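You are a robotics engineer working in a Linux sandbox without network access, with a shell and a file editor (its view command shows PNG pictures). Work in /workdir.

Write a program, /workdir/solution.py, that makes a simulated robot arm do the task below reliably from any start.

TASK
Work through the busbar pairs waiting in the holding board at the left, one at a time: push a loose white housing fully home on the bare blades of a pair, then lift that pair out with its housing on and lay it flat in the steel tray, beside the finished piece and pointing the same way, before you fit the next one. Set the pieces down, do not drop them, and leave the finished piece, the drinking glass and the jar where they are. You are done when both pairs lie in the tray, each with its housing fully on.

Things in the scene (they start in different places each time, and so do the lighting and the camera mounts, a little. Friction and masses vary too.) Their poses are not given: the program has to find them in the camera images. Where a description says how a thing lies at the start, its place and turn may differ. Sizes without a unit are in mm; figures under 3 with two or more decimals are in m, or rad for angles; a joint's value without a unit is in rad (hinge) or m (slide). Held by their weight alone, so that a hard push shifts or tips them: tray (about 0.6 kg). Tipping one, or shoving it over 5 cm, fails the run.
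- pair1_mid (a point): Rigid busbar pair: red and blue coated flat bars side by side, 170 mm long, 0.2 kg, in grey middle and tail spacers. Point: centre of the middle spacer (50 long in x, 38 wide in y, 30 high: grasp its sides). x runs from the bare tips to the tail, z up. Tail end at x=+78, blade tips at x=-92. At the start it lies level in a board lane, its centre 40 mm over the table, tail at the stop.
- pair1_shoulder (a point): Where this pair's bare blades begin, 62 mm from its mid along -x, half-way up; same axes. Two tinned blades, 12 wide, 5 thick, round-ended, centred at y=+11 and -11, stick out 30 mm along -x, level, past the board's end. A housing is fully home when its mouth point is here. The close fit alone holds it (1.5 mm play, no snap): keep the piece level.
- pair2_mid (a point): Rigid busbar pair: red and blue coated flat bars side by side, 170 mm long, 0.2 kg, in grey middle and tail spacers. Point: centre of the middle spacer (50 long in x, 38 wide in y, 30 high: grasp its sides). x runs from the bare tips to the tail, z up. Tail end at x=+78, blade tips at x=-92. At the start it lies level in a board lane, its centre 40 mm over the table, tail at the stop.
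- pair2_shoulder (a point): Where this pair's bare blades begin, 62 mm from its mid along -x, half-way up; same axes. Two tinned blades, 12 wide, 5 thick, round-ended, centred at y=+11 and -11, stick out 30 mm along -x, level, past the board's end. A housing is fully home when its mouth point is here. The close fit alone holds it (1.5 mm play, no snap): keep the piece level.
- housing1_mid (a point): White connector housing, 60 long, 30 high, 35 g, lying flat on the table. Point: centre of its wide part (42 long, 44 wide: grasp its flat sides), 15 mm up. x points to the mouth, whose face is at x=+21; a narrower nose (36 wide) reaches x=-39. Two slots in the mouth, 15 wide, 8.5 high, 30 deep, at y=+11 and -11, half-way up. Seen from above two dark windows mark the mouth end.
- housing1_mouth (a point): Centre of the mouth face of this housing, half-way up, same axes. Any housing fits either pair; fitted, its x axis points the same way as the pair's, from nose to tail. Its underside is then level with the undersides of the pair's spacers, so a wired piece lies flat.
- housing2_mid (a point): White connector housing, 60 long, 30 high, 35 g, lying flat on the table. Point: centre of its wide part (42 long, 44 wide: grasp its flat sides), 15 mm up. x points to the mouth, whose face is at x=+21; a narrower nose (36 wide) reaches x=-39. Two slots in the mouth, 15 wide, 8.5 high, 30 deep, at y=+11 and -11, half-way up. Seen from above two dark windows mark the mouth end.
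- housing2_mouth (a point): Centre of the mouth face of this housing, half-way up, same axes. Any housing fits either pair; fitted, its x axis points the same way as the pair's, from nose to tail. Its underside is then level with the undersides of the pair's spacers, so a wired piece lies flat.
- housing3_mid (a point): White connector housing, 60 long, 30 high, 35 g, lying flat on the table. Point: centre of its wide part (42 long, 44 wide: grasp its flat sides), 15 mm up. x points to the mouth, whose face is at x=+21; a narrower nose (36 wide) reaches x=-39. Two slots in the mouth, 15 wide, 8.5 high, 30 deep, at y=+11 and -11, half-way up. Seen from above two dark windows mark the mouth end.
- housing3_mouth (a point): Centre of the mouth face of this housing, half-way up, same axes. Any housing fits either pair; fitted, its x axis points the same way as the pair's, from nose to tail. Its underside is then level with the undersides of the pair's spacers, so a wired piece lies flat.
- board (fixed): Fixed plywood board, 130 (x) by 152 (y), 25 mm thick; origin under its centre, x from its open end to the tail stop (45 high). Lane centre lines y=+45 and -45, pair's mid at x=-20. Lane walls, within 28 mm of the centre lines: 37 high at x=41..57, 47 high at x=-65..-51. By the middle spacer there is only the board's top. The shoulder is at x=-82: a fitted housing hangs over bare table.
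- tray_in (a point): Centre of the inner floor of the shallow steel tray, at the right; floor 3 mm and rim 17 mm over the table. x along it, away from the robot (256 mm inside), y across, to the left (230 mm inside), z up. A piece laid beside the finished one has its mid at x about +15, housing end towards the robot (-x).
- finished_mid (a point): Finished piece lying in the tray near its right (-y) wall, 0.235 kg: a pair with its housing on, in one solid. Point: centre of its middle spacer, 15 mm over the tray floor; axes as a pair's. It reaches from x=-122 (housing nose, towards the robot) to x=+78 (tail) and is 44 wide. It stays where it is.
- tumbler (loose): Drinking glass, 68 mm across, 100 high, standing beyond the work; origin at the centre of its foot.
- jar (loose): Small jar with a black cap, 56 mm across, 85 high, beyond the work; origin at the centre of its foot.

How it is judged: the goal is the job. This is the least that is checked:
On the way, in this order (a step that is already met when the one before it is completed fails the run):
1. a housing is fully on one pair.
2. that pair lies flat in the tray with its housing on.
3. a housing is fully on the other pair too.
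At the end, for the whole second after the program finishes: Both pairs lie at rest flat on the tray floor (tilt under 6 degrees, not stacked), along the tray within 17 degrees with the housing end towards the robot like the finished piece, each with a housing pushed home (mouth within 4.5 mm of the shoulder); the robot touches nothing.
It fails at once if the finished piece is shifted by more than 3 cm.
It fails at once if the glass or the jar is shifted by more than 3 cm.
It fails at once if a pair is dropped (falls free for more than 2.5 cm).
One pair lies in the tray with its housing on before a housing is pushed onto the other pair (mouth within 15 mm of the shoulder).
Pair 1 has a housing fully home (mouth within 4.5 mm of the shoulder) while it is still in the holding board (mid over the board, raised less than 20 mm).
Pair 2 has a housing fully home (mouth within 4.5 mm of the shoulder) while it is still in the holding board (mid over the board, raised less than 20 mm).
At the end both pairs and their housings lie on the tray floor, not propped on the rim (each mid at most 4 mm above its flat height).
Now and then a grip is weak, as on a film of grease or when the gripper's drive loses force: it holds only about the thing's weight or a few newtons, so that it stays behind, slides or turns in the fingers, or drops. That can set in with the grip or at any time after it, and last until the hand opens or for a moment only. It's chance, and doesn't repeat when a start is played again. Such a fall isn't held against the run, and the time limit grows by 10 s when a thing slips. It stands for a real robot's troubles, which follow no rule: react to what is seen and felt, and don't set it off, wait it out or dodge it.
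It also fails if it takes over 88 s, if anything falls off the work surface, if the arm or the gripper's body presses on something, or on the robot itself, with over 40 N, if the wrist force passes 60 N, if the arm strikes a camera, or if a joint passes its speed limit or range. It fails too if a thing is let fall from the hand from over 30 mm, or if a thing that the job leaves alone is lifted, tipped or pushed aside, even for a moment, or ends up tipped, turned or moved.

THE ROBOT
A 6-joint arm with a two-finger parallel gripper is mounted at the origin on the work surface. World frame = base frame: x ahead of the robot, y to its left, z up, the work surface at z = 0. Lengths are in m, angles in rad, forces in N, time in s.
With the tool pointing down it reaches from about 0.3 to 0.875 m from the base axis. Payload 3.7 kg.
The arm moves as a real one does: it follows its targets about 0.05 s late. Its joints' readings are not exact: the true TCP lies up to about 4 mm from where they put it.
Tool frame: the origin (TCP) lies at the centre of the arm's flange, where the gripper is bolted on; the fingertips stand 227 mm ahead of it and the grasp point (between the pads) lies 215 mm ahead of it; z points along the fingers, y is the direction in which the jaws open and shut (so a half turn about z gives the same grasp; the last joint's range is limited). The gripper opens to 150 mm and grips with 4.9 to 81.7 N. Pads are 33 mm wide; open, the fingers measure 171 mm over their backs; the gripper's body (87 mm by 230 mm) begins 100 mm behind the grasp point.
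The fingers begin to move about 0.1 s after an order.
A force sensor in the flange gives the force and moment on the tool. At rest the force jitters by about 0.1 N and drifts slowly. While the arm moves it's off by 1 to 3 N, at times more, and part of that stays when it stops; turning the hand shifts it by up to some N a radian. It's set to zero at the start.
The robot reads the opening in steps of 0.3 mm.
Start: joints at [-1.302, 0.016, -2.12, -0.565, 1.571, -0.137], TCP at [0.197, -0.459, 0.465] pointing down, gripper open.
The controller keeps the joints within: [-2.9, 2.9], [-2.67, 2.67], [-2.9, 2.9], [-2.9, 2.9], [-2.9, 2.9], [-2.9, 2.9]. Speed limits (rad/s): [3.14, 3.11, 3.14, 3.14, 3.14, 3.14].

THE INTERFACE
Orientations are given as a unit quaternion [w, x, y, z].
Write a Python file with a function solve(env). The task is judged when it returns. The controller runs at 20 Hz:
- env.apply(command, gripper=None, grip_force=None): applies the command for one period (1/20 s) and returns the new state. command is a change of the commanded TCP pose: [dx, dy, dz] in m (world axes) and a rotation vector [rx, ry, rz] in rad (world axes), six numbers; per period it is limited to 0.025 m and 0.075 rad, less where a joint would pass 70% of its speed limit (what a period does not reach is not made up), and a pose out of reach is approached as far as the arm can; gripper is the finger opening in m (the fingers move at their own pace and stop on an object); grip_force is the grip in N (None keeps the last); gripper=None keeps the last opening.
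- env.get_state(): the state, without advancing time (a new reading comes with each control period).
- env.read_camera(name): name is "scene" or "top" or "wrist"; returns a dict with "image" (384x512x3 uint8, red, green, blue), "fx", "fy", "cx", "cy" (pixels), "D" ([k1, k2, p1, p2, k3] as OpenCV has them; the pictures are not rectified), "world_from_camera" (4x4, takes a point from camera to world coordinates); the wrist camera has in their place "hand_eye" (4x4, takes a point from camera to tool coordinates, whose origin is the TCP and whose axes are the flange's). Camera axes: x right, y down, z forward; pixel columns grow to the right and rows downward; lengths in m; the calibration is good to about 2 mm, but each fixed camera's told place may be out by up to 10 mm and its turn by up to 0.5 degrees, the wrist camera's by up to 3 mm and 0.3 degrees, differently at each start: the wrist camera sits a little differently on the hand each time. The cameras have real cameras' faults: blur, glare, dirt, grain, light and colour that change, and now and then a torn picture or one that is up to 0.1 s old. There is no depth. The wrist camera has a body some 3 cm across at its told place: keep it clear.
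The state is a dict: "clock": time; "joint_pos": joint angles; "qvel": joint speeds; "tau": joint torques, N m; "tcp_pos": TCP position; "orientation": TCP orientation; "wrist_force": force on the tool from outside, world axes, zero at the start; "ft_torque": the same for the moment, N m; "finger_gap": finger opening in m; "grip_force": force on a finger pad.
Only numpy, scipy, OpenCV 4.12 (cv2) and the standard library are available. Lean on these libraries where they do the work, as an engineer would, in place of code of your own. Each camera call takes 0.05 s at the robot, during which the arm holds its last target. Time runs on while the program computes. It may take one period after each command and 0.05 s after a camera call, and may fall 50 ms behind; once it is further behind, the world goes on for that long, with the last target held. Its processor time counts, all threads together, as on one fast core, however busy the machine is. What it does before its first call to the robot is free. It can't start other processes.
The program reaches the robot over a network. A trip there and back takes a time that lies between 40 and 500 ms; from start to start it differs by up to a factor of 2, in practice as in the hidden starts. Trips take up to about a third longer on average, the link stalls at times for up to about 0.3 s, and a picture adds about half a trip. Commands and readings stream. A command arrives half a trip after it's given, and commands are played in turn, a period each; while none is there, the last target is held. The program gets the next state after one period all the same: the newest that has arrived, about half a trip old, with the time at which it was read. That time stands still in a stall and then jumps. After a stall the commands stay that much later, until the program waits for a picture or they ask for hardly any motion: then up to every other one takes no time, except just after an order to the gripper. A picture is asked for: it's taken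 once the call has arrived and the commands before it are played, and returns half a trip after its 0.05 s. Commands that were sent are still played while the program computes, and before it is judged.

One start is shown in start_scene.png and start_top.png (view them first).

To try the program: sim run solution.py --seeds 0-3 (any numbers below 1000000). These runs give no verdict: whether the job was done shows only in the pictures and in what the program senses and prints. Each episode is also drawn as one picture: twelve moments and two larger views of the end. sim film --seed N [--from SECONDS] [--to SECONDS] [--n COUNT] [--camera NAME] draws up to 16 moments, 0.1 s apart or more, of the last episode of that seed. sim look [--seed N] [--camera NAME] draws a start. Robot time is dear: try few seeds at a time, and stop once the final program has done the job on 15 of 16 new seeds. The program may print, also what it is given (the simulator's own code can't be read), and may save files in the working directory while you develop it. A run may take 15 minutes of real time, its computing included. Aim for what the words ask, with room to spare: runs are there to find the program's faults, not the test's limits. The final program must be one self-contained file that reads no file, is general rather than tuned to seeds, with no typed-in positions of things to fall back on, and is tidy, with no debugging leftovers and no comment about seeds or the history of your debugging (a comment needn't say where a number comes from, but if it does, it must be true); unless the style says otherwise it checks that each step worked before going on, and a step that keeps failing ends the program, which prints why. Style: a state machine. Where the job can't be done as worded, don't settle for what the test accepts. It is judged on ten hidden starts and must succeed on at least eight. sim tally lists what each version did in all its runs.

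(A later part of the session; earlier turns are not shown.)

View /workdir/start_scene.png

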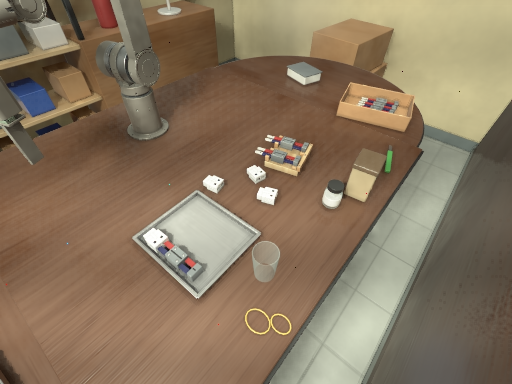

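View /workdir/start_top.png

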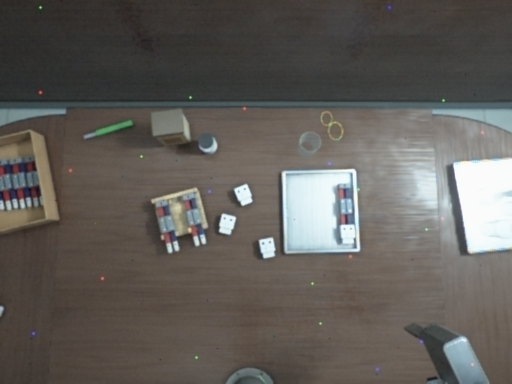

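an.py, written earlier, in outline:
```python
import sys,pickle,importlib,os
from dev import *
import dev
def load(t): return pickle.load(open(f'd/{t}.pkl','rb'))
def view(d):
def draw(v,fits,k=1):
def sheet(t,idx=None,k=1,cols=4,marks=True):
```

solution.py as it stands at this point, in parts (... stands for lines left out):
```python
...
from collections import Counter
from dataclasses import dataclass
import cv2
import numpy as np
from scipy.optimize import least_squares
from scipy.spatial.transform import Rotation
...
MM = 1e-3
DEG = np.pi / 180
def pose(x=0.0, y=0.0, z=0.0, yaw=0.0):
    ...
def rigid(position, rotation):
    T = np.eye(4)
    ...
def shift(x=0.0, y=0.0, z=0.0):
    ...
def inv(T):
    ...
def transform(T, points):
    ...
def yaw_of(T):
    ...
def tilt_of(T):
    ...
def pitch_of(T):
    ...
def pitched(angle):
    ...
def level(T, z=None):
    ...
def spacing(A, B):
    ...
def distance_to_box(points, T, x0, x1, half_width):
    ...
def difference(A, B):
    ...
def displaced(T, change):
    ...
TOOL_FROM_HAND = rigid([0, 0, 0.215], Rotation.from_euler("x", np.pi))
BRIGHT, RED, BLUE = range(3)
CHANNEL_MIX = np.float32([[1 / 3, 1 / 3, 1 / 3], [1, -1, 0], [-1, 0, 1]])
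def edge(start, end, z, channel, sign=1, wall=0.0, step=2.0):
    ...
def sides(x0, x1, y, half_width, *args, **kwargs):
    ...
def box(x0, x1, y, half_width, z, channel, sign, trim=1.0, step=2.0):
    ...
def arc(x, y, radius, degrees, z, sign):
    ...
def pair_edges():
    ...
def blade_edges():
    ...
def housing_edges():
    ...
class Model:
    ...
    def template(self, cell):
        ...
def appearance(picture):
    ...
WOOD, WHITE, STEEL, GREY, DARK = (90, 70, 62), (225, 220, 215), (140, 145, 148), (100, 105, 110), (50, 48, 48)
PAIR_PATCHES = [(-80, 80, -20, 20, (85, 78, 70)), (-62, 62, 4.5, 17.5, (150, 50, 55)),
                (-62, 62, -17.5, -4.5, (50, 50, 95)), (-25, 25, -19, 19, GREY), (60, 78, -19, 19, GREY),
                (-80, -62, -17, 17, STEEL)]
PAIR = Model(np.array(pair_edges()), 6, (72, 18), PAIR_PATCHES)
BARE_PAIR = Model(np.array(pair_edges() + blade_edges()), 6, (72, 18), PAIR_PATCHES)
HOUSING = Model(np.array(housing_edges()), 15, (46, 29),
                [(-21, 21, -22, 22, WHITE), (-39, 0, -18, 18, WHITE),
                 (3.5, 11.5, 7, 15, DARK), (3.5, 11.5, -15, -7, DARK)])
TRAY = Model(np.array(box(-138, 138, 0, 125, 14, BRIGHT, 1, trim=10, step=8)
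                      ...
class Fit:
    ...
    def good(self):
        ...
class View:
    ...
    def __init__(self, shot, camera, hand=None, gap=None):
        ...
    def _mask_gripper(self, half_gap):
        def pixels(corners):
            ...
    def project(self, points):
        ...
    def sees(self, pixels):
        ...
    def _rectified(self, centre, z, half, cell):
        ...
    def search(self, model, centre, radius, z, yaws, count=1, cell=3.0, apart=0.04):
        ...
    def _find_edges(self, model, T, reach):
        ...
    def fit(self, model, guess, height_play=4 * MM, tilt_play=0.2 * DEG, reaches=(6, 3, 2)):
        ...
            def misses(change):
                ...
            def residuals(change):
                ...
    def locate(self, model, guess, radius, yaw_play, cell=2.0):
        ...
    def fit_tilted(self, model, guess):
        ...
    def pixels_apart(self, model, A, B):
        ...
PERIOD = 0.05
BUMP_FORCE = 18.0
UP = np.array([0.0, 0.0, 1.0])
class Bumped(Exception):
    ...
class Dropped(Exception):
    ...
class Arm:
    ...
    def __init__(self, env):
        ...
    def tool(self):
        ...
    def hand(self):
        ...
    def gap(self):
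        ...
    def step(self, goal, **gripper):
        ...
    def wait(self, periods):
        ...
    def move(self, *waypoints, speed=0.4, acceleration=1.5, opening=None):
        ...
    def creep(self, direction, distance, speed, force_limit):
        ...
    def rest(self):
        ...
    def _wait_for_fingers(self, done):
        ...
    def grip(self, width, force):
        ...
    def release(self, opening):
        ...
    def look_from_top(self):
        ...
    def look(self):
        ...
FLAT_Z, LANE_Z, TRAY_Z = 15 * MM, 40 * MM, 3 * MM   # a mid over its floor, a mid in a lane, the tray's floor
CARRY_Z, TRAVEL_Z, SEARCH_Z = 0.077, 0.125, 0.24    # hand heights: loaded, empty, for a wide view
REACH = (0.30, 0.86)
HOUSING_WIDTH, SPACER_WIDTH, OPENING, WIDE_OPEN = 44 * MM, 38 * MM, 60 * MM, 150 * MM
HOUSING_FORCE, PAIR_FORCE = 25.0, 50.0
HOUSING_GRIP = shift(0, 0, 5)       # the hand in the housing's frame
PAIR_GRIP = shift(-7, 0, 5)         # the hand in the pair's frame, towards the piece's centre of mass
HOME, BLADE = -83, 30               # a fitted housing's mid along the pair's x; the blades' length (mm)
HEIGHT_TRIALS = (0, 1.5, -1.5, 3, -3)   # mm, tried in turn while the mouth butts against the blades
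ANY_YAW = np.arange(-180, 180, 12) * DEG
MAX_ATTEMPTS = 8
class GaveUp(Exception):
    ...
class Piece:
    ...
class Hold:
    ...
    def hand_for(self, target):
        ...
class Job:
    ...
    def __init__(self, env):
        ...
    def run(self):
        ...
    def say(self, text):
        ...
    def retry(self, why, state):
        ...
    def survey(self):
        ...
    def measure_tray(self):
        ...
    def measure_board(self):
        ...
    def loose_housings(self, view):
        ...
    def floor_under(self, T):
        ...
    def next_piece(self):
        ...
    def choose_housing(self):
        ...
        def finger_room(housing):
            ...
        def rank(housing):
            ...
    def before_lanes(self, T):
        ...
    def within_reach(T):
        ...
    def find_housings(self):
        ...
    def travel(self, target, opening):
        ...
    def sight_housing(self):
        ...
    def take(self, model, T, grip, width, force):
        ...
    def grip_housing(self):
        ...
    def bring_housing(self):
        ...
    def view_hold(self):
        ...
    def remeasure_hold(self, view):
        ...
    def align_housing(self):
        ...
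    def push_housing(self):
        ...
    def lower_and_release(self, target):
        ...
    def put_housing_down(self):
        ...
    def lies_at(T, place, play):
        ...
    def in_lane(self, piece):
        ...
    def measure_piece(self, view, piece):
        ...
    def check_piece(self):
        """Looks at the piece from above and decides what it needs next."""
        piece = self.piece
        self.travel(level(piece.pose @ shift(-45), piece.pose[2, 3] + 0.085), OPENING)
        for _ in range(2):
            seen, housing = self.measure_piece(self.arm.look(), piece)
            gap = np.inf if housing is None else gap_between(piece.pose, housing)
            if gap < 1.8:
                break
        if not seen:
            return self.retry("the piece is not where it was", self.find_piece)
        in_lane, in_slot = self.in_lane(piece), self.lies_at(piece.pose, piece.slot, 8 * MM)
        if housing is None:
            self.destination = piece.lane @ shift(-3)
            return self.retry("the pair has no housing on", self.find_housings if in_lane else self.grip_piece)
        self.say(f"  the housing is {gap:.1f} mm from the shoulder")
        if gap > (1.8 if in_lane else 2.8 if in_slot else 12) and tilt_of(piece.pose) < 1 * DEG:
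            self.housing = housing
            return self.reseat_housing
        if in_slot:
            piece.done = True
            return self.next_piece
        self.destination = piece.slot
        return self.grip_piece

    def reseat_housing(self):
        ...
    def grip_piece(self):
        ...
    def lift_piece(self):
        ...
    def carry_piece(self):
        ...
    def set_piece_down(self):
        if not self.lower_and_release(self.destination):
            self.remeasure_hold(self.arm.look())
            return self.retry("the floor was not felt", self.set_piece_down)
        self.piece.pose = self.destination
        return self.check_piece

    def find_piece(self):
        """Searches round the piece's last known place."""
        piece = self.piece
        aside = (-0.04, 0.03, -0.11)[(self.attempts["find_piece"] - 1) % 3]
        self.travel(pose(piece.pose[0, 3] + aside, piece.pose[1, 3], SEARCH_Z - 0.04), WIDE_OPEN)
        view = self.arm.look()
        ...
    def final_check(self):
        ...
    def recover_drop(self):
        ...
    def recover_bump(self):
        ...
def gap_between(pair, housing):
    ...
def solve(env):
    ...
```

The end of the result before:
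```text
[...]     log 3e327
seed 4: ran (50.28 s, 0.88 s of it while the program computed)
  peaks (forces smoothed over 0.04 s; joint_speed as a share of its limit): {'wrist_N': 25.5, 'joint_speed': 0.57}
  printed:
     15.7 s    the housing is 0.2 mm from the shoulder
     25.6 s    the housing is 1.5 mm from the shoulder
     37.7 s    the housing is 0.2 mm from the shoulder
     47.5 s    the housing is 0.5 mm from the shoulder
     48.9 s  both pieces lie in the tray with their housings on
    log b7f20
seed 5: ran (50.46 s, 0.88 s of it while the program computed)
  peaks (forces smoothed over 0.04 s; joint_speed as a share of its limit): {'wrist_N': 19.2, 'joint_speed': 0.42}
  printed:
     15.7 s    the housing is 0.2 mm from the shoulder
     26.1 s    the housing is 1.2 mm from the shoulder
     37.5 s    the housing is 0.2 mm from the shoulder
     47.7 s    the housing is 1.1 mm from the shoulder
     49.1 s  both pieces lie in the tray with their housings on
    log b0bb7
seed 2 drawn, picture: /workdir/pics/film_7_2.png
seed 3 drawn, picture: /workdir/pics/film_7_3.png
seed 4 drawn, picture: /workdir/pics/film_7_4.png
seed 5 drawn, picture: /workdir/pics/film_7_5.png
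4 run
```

```bash
cd /workdir; python3 -c "
from an import *
sheet('d7ea9',range(1,25),cols=4)
print(' | '.join('%.1f %s'%x for x in load('d7ea9')['say']))
trace('d7ea9',7.6,9.3)
for t in ['d7ea9','3e327','b7f20','b0bb7']:
    L=load(t);S=L['steps'];F=np.array([s[0]['wrist_force'] for s in S]);c=np.array([s[0]['clock'] for s in S]);n=np.linalg.norm(F-np.median(F,0),axis=1)
    ev=[]
    for i in np.where(n>9)[0]:
        if ev and c[i]-ev[-1][0]<1.2: ev[-1][1]=max(ev[-1][1],round(n[i]))
        else: ev.append([round(float(c[i]),1),round(n[i]),[x[1] for x in L['say'] if x[0]<c[i]][-1]])
    print(t,ev)
print(' | '.join('%.1f %s'%x for x in load('3e327')['say']))
"
```

View /workdir/m.png

View /workdir/pics/film_7_2.png

```text
0.0 survey | 0.1 measure_tray | 2.6 measure_board | 4.6 next_piece | 4.6 choose_housing | 4.6 sight_housing | 6.5 grip_housing | 8.2 bring_housing | 8.7   the fingers lost their hold | 8.7 recover_drop | 9.2 find_housings | 11.0 choose_housing | 11.0 sight_housing | 12.5 grip_housing | 14.2 bring_housing | 16.3 align_housing | 17.9 push_housing | 21.4 check_piece | 22.6   the housing is 0.2 mm from the shoulder | 22.6 grip_piece | 24.6 lift_piece | 26.3 carry_piece | 29.6 set_piece_down | 31.7 check_piece | 33.3   the housing is 1.4 mm from the shoulder | 33.3 next_piece | 33.3 choose_housing | 33.3 sight_housing | 35.5 grip_housing | 37.2 bring_housing | 37.8   the fingers lost their hold | 37.8 recover_drop | 38.5 find_housings | 40.2 choose_housing | 40.2 sight_housing | 41.9 grip_housing | 43.7 bring_housing | 45.7 align_housing | 47.3 push_housing | 50.4 check_piece | 51.7   the housing is 0.3 mm from the shoulder | 51.7 grip_piece | 53.6 lift_piece | 55.5 carry_piece | 58.7 set_piece_down | 60.8 check_piece | 62.3   the housing is 1.5 mm from the shoulder | 62.3 next_piece | 62.3 final_check | 63.7 both pieces lie in the tray with their housings on
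7.64 [449.47  -5.73  20.  ] err [ 0.9  -0.36  1.11] [-0.07 -0.15  0.04] trim [0. 0. 0.] F [0.11 2.51 0.06] M [-0.01 -0.02 -0.  ] 60.1 0.0 
7.69 [449.47  -5.73  20.  ] err [ 0.9  -0.45  1.3 ] [-0.08 -0.17  0.03] trim [0. 0. 0.] F [-0.18  2.57 -0.29] M [ 0.   -0.02 -0.01] 60.1 0.0 
7.74 [449.47  -5.73  20.  ] err [ 0.84 -0.48  1.35] [-0.08 -0.17  0.02] trim [0. 0. 0.] F [-0.03  2.51 -0.5 ] M [ 0.01 -0.02 -0.  ] 58.9 0.0 
7.79 [449.47  -5.73  20.  ] err [ 0.76 -0.48  1.33] [-0.08 -0.17  0.02] trim [0. 0. 0.] F [ 0.1   2.78 -0.55] M [ 0.01 -0.01 -0.  ] 52.8 0.0 
7.84 [449.47  -5.73  20.  ] err [ 0.71 -0.46  1.31] [-0.07 -0.17  0.01] trim [0. 0. 0.] F [-0.22  2.95 -0.75] M [ 0.07 -0.02  0.  ] 45.1 0.1 
7.89 [449.47  -5.73  20.  ] err [ 0.71 -0.46  1.31] [-0.07 -0.17  0.01] trim [0. 0. 0.] F [ 0.21  2.63 -0.16] M [ 0.04 -0.06  0.01] 43.9 25.0 
7.94 [449.47  -5.73  20.  ] err [ 0.7  -0.47  1.31] [-0.07 -0.17  0.01] trim [0. 0. 0.] F [0.28 2.66 0.01] M [ 0.06 -0.05  0.  ] 43.9 25.0 
7.99 [449.47  -5.73  20.  ] err [ 0.7  -0.47  1.31] [-0.07 -0.17  0.  ] trim [0. 0. 0.] F [0.09 2.94 0.12] M [ 0.09 -0.03  0.01] 43.9 25.0 
8.04 [449.47  -5.73  20.  ] err [ 0.7  -0.48  1.32] [-0.07 -0.17  0.  ] trim [0. 0. 0.] F [0.31 2.31 0.15] M [-0.05 -0.05  0.  ] 43.9 18.7 
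8.09 [449.47  -5.73  20.  ] err [ 0.69 -0.49  1.32] [-0.07 -0.17  0.  ] trim [0. 0. 0.] F [ 0.36  2.75 -0.04] M [-0.01 -0.07  0.  ] 43.9 3.8 
8.30 [449.47  -5.73  21.49] err [ 0.6  -0.46 -0.21] [-0.06 -0.16 -0.  ] trim [0. 0. 0.] F [ 0.36  2.56 -0.3 ] M [-0.05 -0.07 -0.  ] 43.9 2.4 {'gripper': None}
8.35 [449.47  -5.73  25.79] err [ 0.61 -0.47 -4.46] [-0.06 -0.17 -0.  ] trim [0. 0. 0.] F [ 0.03  2.85 -1.23] M [ 0.01 -0.   -0.01] 43.9 2.4 {'gripper': None}
8.40 [449.47  -5.73  32.47] err [  0.41  -0.3  -10.5 ] [-0.03 -0.13 -0.  ] trim [0. 0. 0.] F [ 0.97  2.17 -1.21] M [-0.05 -0.06  0.  ] 43.9 2.4 {'gripper': None}
8.45 [449.47  -5.73  40.82] err [ -0.64   0.61 -16.89] [ 0.14  0.06 -0.01] trim [0. 0. 0.] F [ 1.26  1.18 -2.44] M [-0.02 -0.03  0.02] 43.9 2.4 {'gripper': None}
8.50 [449.47  -5.73  49.96] err [ -1.4    1.28 -21.14] [ 0.25  0.18 -0.01] trim [0. 0. 0.] F [-0.04  1.71 -1.92] M [ 0.03 -0.02  0.  ] 43.9 2.4 {'gripper': None}
8.55 [449.47  -5.73  58.96] err [ -1.42   1.29 -23.01] [ 0.23  0.17 -0.01] trim [0. 0. 0.] F [ 0.53  2.36 -2.28] M [-0.01 -0.02 -0.  ] 43.9 2.4 {'gripper': None}
8.60 [449.29  -5.7   66.87] err [ -1.27   1.16 -22.1 ] [0.23 0.16 0.13] trim [0. 0. 0.] F [ 0.74  1.93 -1.76] M [0.01 0.01 0.01] 43.0 0.0 {'gripper': None}
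8.70 [448.41  -5.56  72.86] err [ 0.63 -0.52 -8.05] [-0.03 -0.13  0.78] trim [0. 0. 0.] F [ 0.27  2.34 -0.38] M [-0.   -0.03  0.  ] 10.1 0.0 {'gripper': 0.06}
8.75 [448.41  -5.56  72.86] err [ 1.18 -0.99  0.41] [-0.2  -0.33  0.3 ] trim [0. 0. 0.] F [ 0.67  1.93 -0.31] M [ 0.06  0.03 -0.  ] 3.4 0.0 
8.80 [448.41  -5.56  72.86] err [ 2.11 -1.79  5.6 ] [-0.46 -0.62  0.03] trim [0. 0. 0.] F [0.68 1.28 3.07] M [-0.01 -0.03  0.01] 1.2 0.0 
8.85 [448.41  -5.56  72.86] err [ 2.05 -1.76  5.56] [-0.45 -0.61  0.03] trim [0. 0. 0.] F [0.07 2.64 1.07] M [0.02 0.02 0.  ] 2.1 0.0 
8.90 [448.41  -5.56  72.86] err [ 1.26 -1.07  3.36] [-0.26 -0.39  0.03] trim [0. 0. 0.] F [ 1.17  2.02 -0.21] M [-0.   -0.02  0.01] 7.9 0.0 
8.95 [448.41  -5.56  72.86] err [ 0.46 -0.37  1.26] [-0.07 -0.17  0.03] trim [0. 0. 0.] F [ 0.44  2.78 -1.16] M [ 0.01 -0.01  0.  ] 15.6 0.0 
9.00 [448.41  -5.56  72.86] err [ 0.03 -0.    0.07] [ 0.04 -0.05  0.02] trim [0. 0. 0.] F [ 0.36  2.64 -0.09] M [-0.   -0.01  0.01] 24.1 0.0 
9.05 [448.41  -5.56  72.86] err [-0.13  0.15 -0.4 ] [ 0.08 -0.    0.02] trim [0. 0. 0.] F [0.28 2.27 0.01] M [-0.01 -0.02  0.  ] 32.9 0.0 
9.10 [448.41  -5.56  72.86] err [-0.17  0.19 -0.53] [0.09 0.01 0.01] trim [0. 0. 0.] F [0.49 2.67 0.15] M [-0.02 -0.02  0.01] 41.8 0.0 
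9.15 [448.41  -5.56  72.86] err [-0.16  0.18 -0.51] [0.09 0.01 0.01] trim [0. 0. 0.] F [0.41 2.45 0.13] M [-0.02 -0.02  0.  ] 50.6 0.0 
9.20 [448.41  -5.56  72.86] err [-0.17  0.19 -0.52] [0.09 0.01 0.01] trim [0. 0. 0.] F [0.31 2.73 0.23] M [-0.01 -0.02 -0.01] 56.7 0.0 
9.25 [448.41  -5.56  72.86] err [-0.22  0.22 -0.57] [0.1  0.02 0.  ] trim [0. 0. 0.] F [0.5  2.49 0.02] M [-0.01 -0.02  0.01] 58.9 0.0 
9.30 [448.41  -5.56  74.71] err [-0.23  0.25 -2.45] [0.1  0.02 0.  ] trim [0. 0. 0.] F [ 0.35  2.46 -0.  ] M [-0.01 -0.02 -0.  ] 59.5 0.0 {'gripper': None}
d7ea9 [[20.5, 31, 'push_housing'], [31.3, 21, 'set_piece_down'], [49.7, 21, 'push_housing'], [60.4, 21, 'set_piece_down']]
3e327 [[12.7, 21, 'push_housing'], [22.9, 16, 'set_piece_down'], [34.2, 16, 'push_housing'], [44.4, 17, 'set_piece_down']]
b7f20 [[13.8, 15, 'push_housing'], [23.8, 23, 'set_piece_down'], [35.5, 27, 'push_housing']]
b0bb7 [[13.6, 17, 'push_housing'], [24.2, 19, 'set_piece_down'], [35.2, 20, 'push_housing'], [45.9, 19, 'set_piece_down']]
0.0 survey | 0.1 measure_tray | 2.4 measure_board | 4.4 next_piece | 4.4 choose_housing | 4.4 sight_housing | 6.1 grip_housing | 7.9 bring_housing | 9.6 align_housing | 10.4 push_housing | 13.5 check_piece | 14.7   the housing is 0.3 mm from the shoulder | 14.7 grip_piece | 16.5 lift_piece | 18.0 carry_piece | 21.2 set_piece_down | 23.2 check_piece | 24.7   the housing is 1.2 mm from the shoulder | 24.7 next_piece | 24.7 choose_housing | 24.7 sight_housing | 26.8 grip_housing | 28.5 bring_housing | 30.7 align_housing | 31.9 push_housing | 34.9 check_piece | 36.1   the housing is -0.0 mm from the shoulder | 36.1 grip_piece | 38.0 lift_piece | 39.3 carry_piece | 42.7 set_piece_down | 44.7 check_piece | 46.2   the housing is 1.2 mm from the shoulder | 46.2 next_piece | 46.2 final_check | 47.4 both pieces lie in the tray with their housings on
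```

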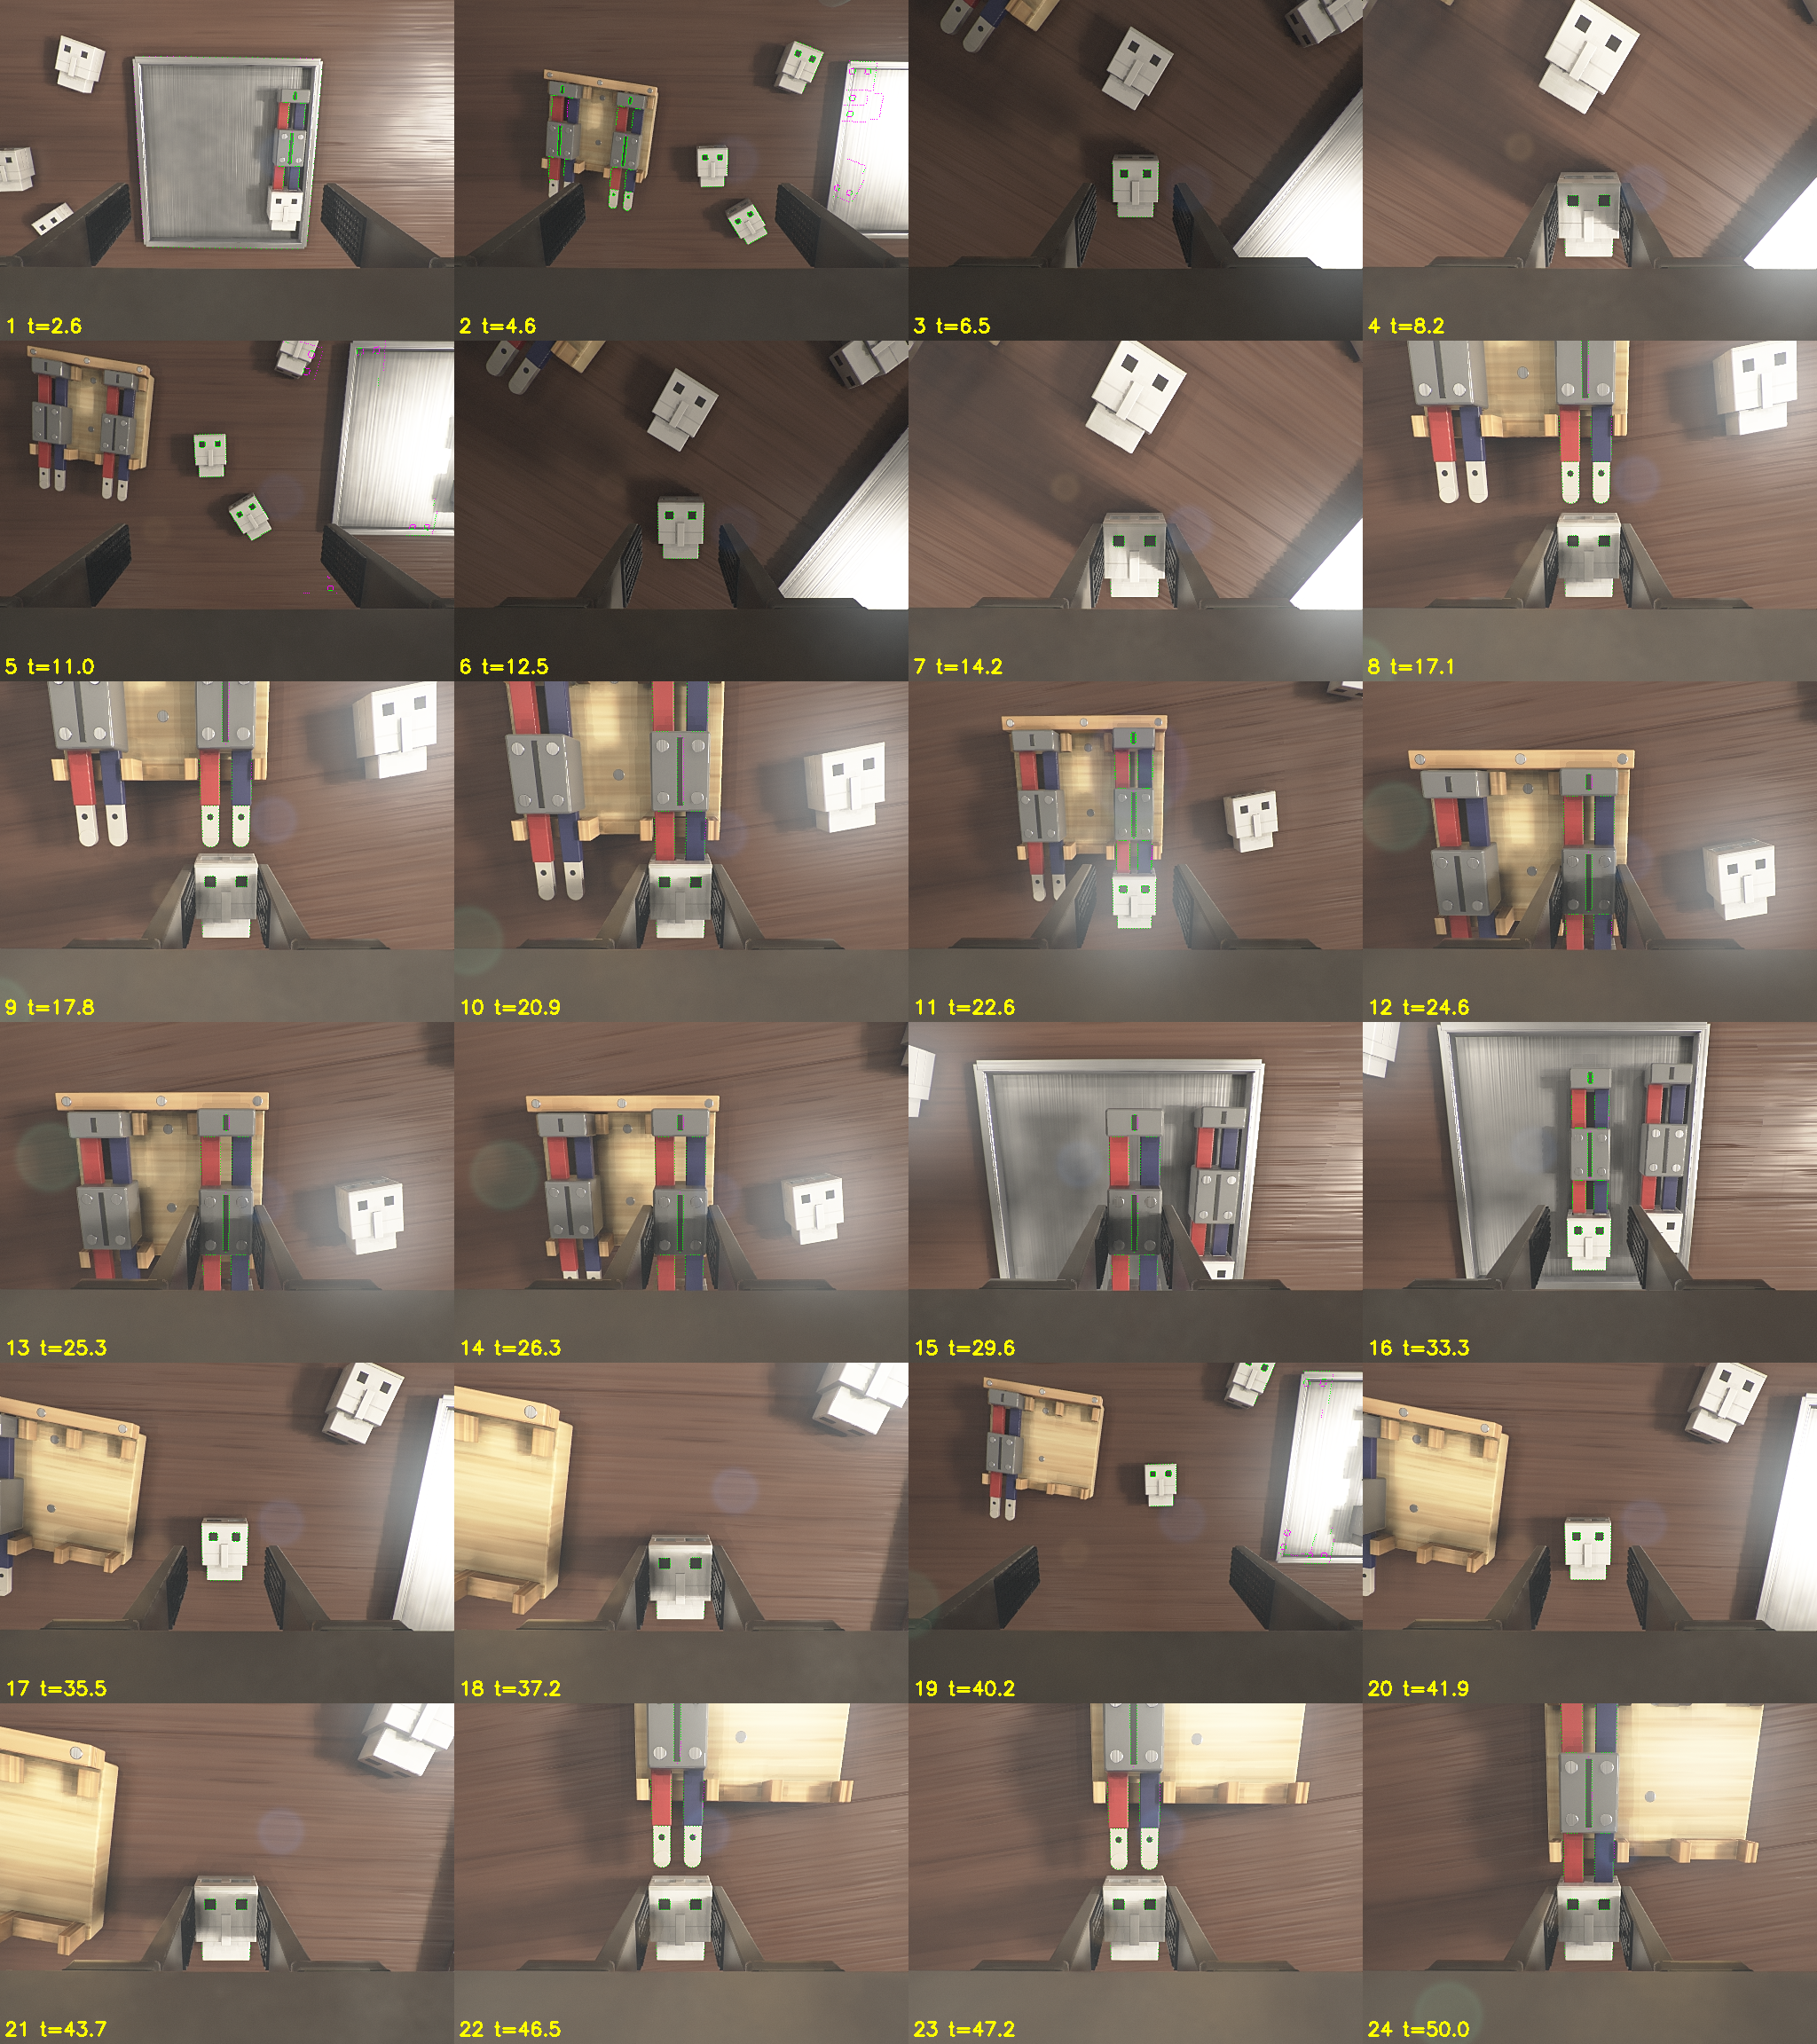

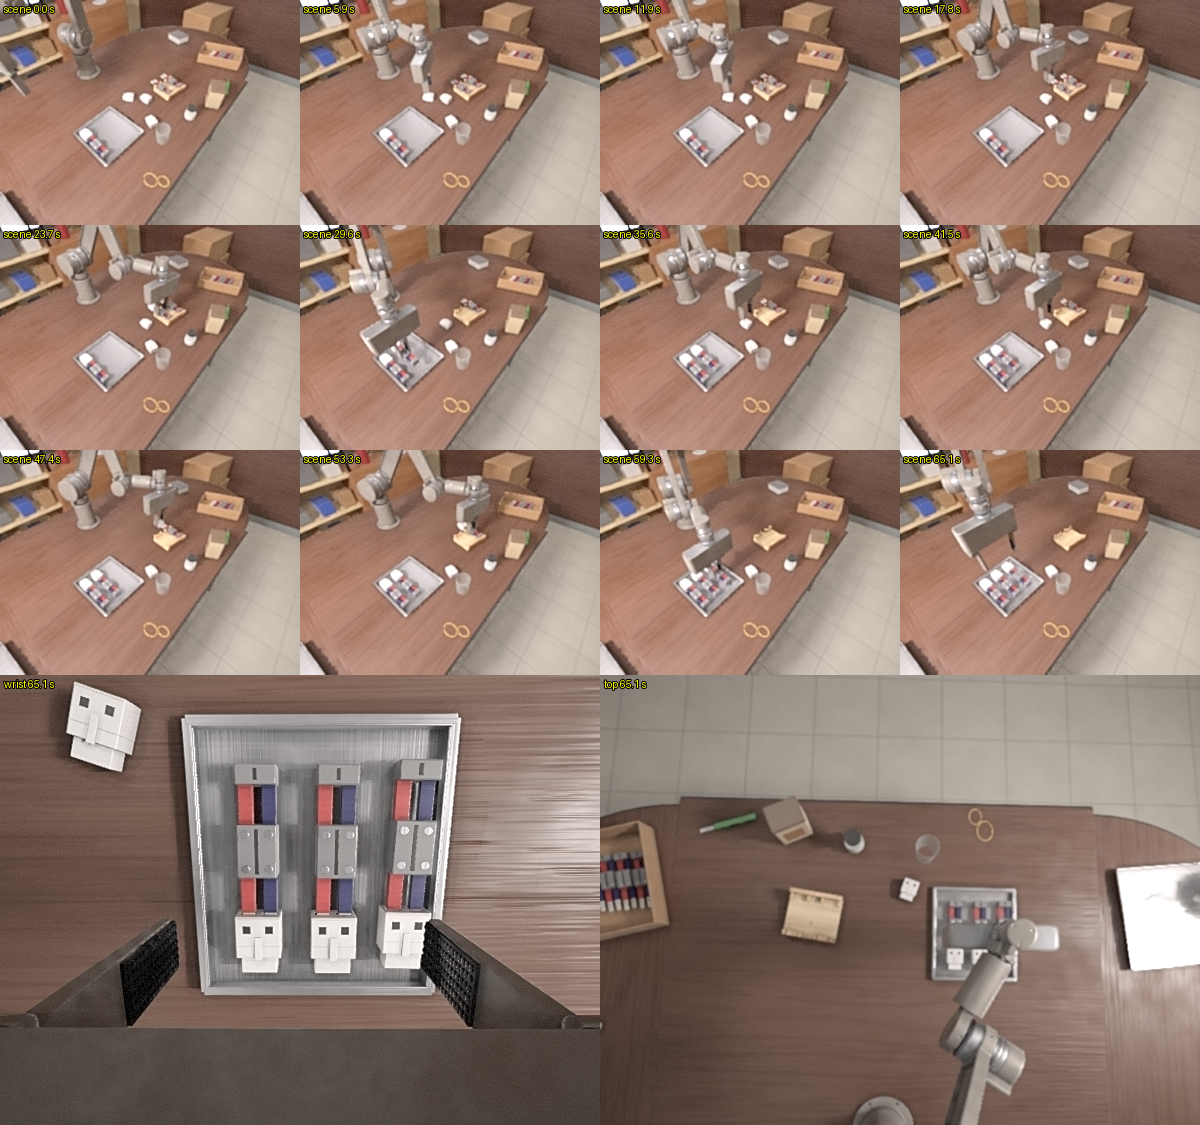

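```bash
cd /workdir; cat >> an.py <<'E'
def report(t):
    L=load(t);S=L['steps'];c=np.array([s[0]['clock'] for s in S]);F=np.array([s[0]['wrist_force'] for s in S]);M=np.array([s[0]['ft_torque'] for s in S])
    st=lambda x:[y[1] for y in L['say'] if y[0]<x and y[1][0]!=' '][-1] if x>0 else 'survey'
    out=[]
    for i,v in enumerate(L['views']):
        if st(v['clock']-.01)=='align_housing':
            f={x[1]:x for x in L['fits'] if x[0]==i}
            if len(f)==2:
                o=inv(f['BARE_PAIR'][3])@f['HOUSING'][3];out.append('y%.1f z%.1f'%tuple(o[1:3,3]*1e3))
    sup={}
    for i,n,g,T,s in L['fits']:
        k=st(L['views'][i]['clock']-.01)
        if k not in('measure_board','find_housings','find_piece') or n!='HOUSING': sup.setdefault(k[:9]+':'+n[0],[]).append(s)
    print(t,out,' '.join('%s=%.2f'%(k,min(v)) for k,v in sup.items()))
    for (a,n),(b,_) in zip(L['say'],L['say'][1:]):
        if n=='push_housing':
            m=(c>a+.2)&(c<b);d=np.linalg.norm(M[m]-M[m][0],axis=1)/.22;print('    push',np.round(d[::3],1))
E
python3 -c "
from an import *
trace('d7ea9',36.9,37.8)
for t in ['d7ea9','3e327','b7f20','b0bb7']: report(t)
"
```

```text
36.94 [542.61  53.23  20.  ] err [ 0.62 -0.26  0.93] [-0.02 -0.13 -0.  ] trim [-0.  0. -0.] F [0.21 1.18 0.23] M [-0.03 -0.02 -0.  ] 43.9 25.0 
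36.99 [542.61  53.23  20.  ] err [ 0.62 -0.26  0.93] [-0.02 -0.13 -0.  ] trim [-0.  0. -0.] F [0.07 1.37 0.09] M [-0.03 -0.04 -0.  ] 43.9 25.0 
37.04 [542.61  53.23  20.  ] err [ 0.62 -0.26  0.94] [-0.02 -0.13 -0.  ] trim [-0.  0. -0.] F [0.04 1.27 0.46] M [-0.05 -0.04 -0.  ] 43.9 7.9 
37.09 [542.61  53.23  20.  ] err [ 0.61 -0.27  0.93] [-0.02 -0.13 -0.  ] trim [-0.  0. -0.] F [0.19 1.24 0.18] M [-0.06 -0.04  0.  ] 43.9 1.5 
37.30 [542.61  53.23  21.49] err [ 0.62 -0.27 -0.55] [-0.02 -0.13 -0.  ] trim [-0.  0. -0.] F [0.16 1.21 0.16] M [-0.05 -0.05  0.  ] 43.9 0.9 {'gripper': None}
37.35 [542.61  53.23  25.79] err [ 0.58 -0.25 -4.83] [-0.02 -0.13 -0.  ] trim [-0.  0. -0.] F [-0.14  1.77 -0.41] M [-0.03 -0.   -0.01] 43.9 0.9 {'gripper': None}
37.40 [542.61  53.23  32.47] err [  0.53  -0.25 -10.8 ] [-0.02 -0.13 -0.  ] trim [-0.  0. -0.] F [ 0.22  2.16 -0.42] M [-0.03 -0.06 -0.  ] 43.9 0.9 {'gripper': None}
37.45 [542.61  53.23  40.82] err [ -0.33  -0.21 -17.37] [-0.01  0.03 -0.  ] trim [-0.  0. -0.] F [-0.22  1.88 -1.87] M [-0.03 -0.04 -0.01] 43.9 0.9 {'gripper': None}
37.50 [542.61  53.23  49.96] err [ -1.49  -0.14 -22.12] [ 0.01  0.23 -0.  ] trim [-0.  0. -0.] F [-0.16  1.14 -2.04] M [-0.02  0.   -0.01] 43.9 0.9 {'gripper': None}
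37.55 [542.61  53.23  58.96] err [ -1.96  -0.11 -23.72] [ 0.01  0.28 -0.  ] trim [-0.  0. -0.] F [-0.97  1.89 -1.27] M [-0.03  0.   -0.01] 43.9 0.9 {'gripper': None}
37.59 [541.87  53.34  66.87] err [ -1.01  -0.25 -23.82] [0.01 0.23 0.06] trim [-0.  0. -0.] F [ 0.34  0.24 -0.52] M [ 0.02 -0.01  0.  ] 43.9 0.0 {'gripper': None}
37.59 [538.34  53.87  72.86] err [  2.51  -0.88 -29.81] [0.01 0.23 0.33] trim [-0.  0. -0.] F [ 0.33  0.25 -0.52] M [ 0.02 -0.01  0.  ] 43.9 0.0 {'gripper': None}
37.59 [532.04  54.81  76.3 ] err [  8.8   -1.9  -33.25] [0.   0.23 0.82] trim [-0.  0. -0.] F [ 0.33  0.25 -0.52] M [ 0.02 -0.01  0.  ] 43.9 0.0 {'gripper': None}
37.59 [523.26  56.12  77.  ] err [ 17.6   -3.16 -33.95] [0.   0.23 1.5 ] trim [-0.  0. -0.] F [ 0.33  0.25 -0.52] M [ 0.02 -0.01  0.  ] 43.9 0.0 {'gripper': None}
d7ea9 ['y-1.8 z0.4', 'y-0.1 z0.4', 'y-2.3 z0.2', 'y0.0 z0.5'] measure_t:T=0.84 measure_t:P=0.99 measure_b:B=0.91 sight_hou:H=1.00 grip_hous:H=1.00 align_hou:H=1.00 align_hou:B=0.83 push_hous:H=1.00 push_hous:P=0.80 check_pie:P=0.96 check_pie:H=1.00 grip_piec:P=0.92 lift_piec:P=0.94 carry_pie:P=0.92 final_che:P=0.95 final_che:H=1.00
    push [ 0.   0.2  0.2  0.3  0.3  0.2  0.3  0.2  0.2  0.2  0.3  0.2  0.2  0.3  0.3  1.9 20.1 26.3 20.   0.9]
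    push [ 0.   0.2  0.2  0.1  0.1  0.1  0.2  0.1  0.2  0.2  0.2  0.2  0.2  0.1 11.7 12.   9.7  0.9]
3e327 ['y-0.2 z0.9', 'y1.6 z1.1', 'y-0.0 z0.7'] measure_t:T=0.91 measure_t:P=0.97 measure_b:B=0.92 sight_hou:H=1.00 grip_hous:H=1.00 align_hou:H=0.98 align_hou:B=0.98 push_hous:H=0.98 push_hous:P=0.85 check_pie:P=0.97 check_pie:H=1.00 grip_piec:P=0.94 lift_piec:P=0.94 carry_pie:P=0.95 final_che:P=0.97 final_che:H=1.00
    push [ 0.   0.2  0.1  0.1  0.1  0.2  0.1  0.1  0.1  0.2  0.2  0.2  0.1  0.2 11.1 17.5 12.8  1.4]
    push [ 0.   0.1  0.1  0.1  0.1  0.2  0.1  0.1  0.1  0.   0.   0.1  0.2  1.5 13.1 14.7  7.1  0.3]
b7f20 ['y-1.3 z0.9', 'y-1.6 z0.0', 'y0.4 z0.2'] measure_t:T=1.00 measure_t:P=0.99 measure_b:B=0.98 sight_hou:H=1.00 grip_hous:H=1.00 align_hou:H=1.00 align_hou:B=0.94 push_hous:H=1.00 push_hous:P=0.84 check_pie:P=0.94 check_pie:H=1.00 grip_piec:P=0.94 lift_piec:P=0.94 carry_pie:P=0.94 final_che:P=0.89 final_che:H=1.00
    push [ 0.   0.1  0.1  0.2  0.1  0.   0.1  0.1  0.1  0.1  0.1  0.1  0.1  1.2 10.4 14.   7.7  0.1]
    push [ 0.   0.2  0.2  0.2  0.3  0.1  0.1  0.1  0.1  0.1  0.2  0.1  0.1  0.2 10.2 23.7 22.  18.4]
b0bb7 ['y-1.1 z-0.5', 'y-1.1 z0.3'] measure_t:T=0.77 measure_t:P=0.97 measure_b:B=0.98 sight_hou:H=1.00 grip_hous:H=1.00 align_hou:H=1.00 align_hou:B=0.98 push_hous:H=1.00 push_hous:P=0.96 check_pie:P=0.96 check_pie:H=0.95 grip_piec:P=0.84 lift_piec:P=0.85 carry_pie:P=0.99 final_che:P=0.99 final_che:H=1.00
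    push [ 0.   0.2  0.2  0.2  0.3  0.3  0.3  0.2  0.1  0.   0.2  0.2  0.4  1.1 13.6 15.6  9.7  0.2]
    push [ 0.   0.4  0.3  0.1  0.1  0.3  0.4  0.1  0.3  0.2  0.2  0.1  0.1  0.1  1.3 13.1 19.  19.  12.9]
```

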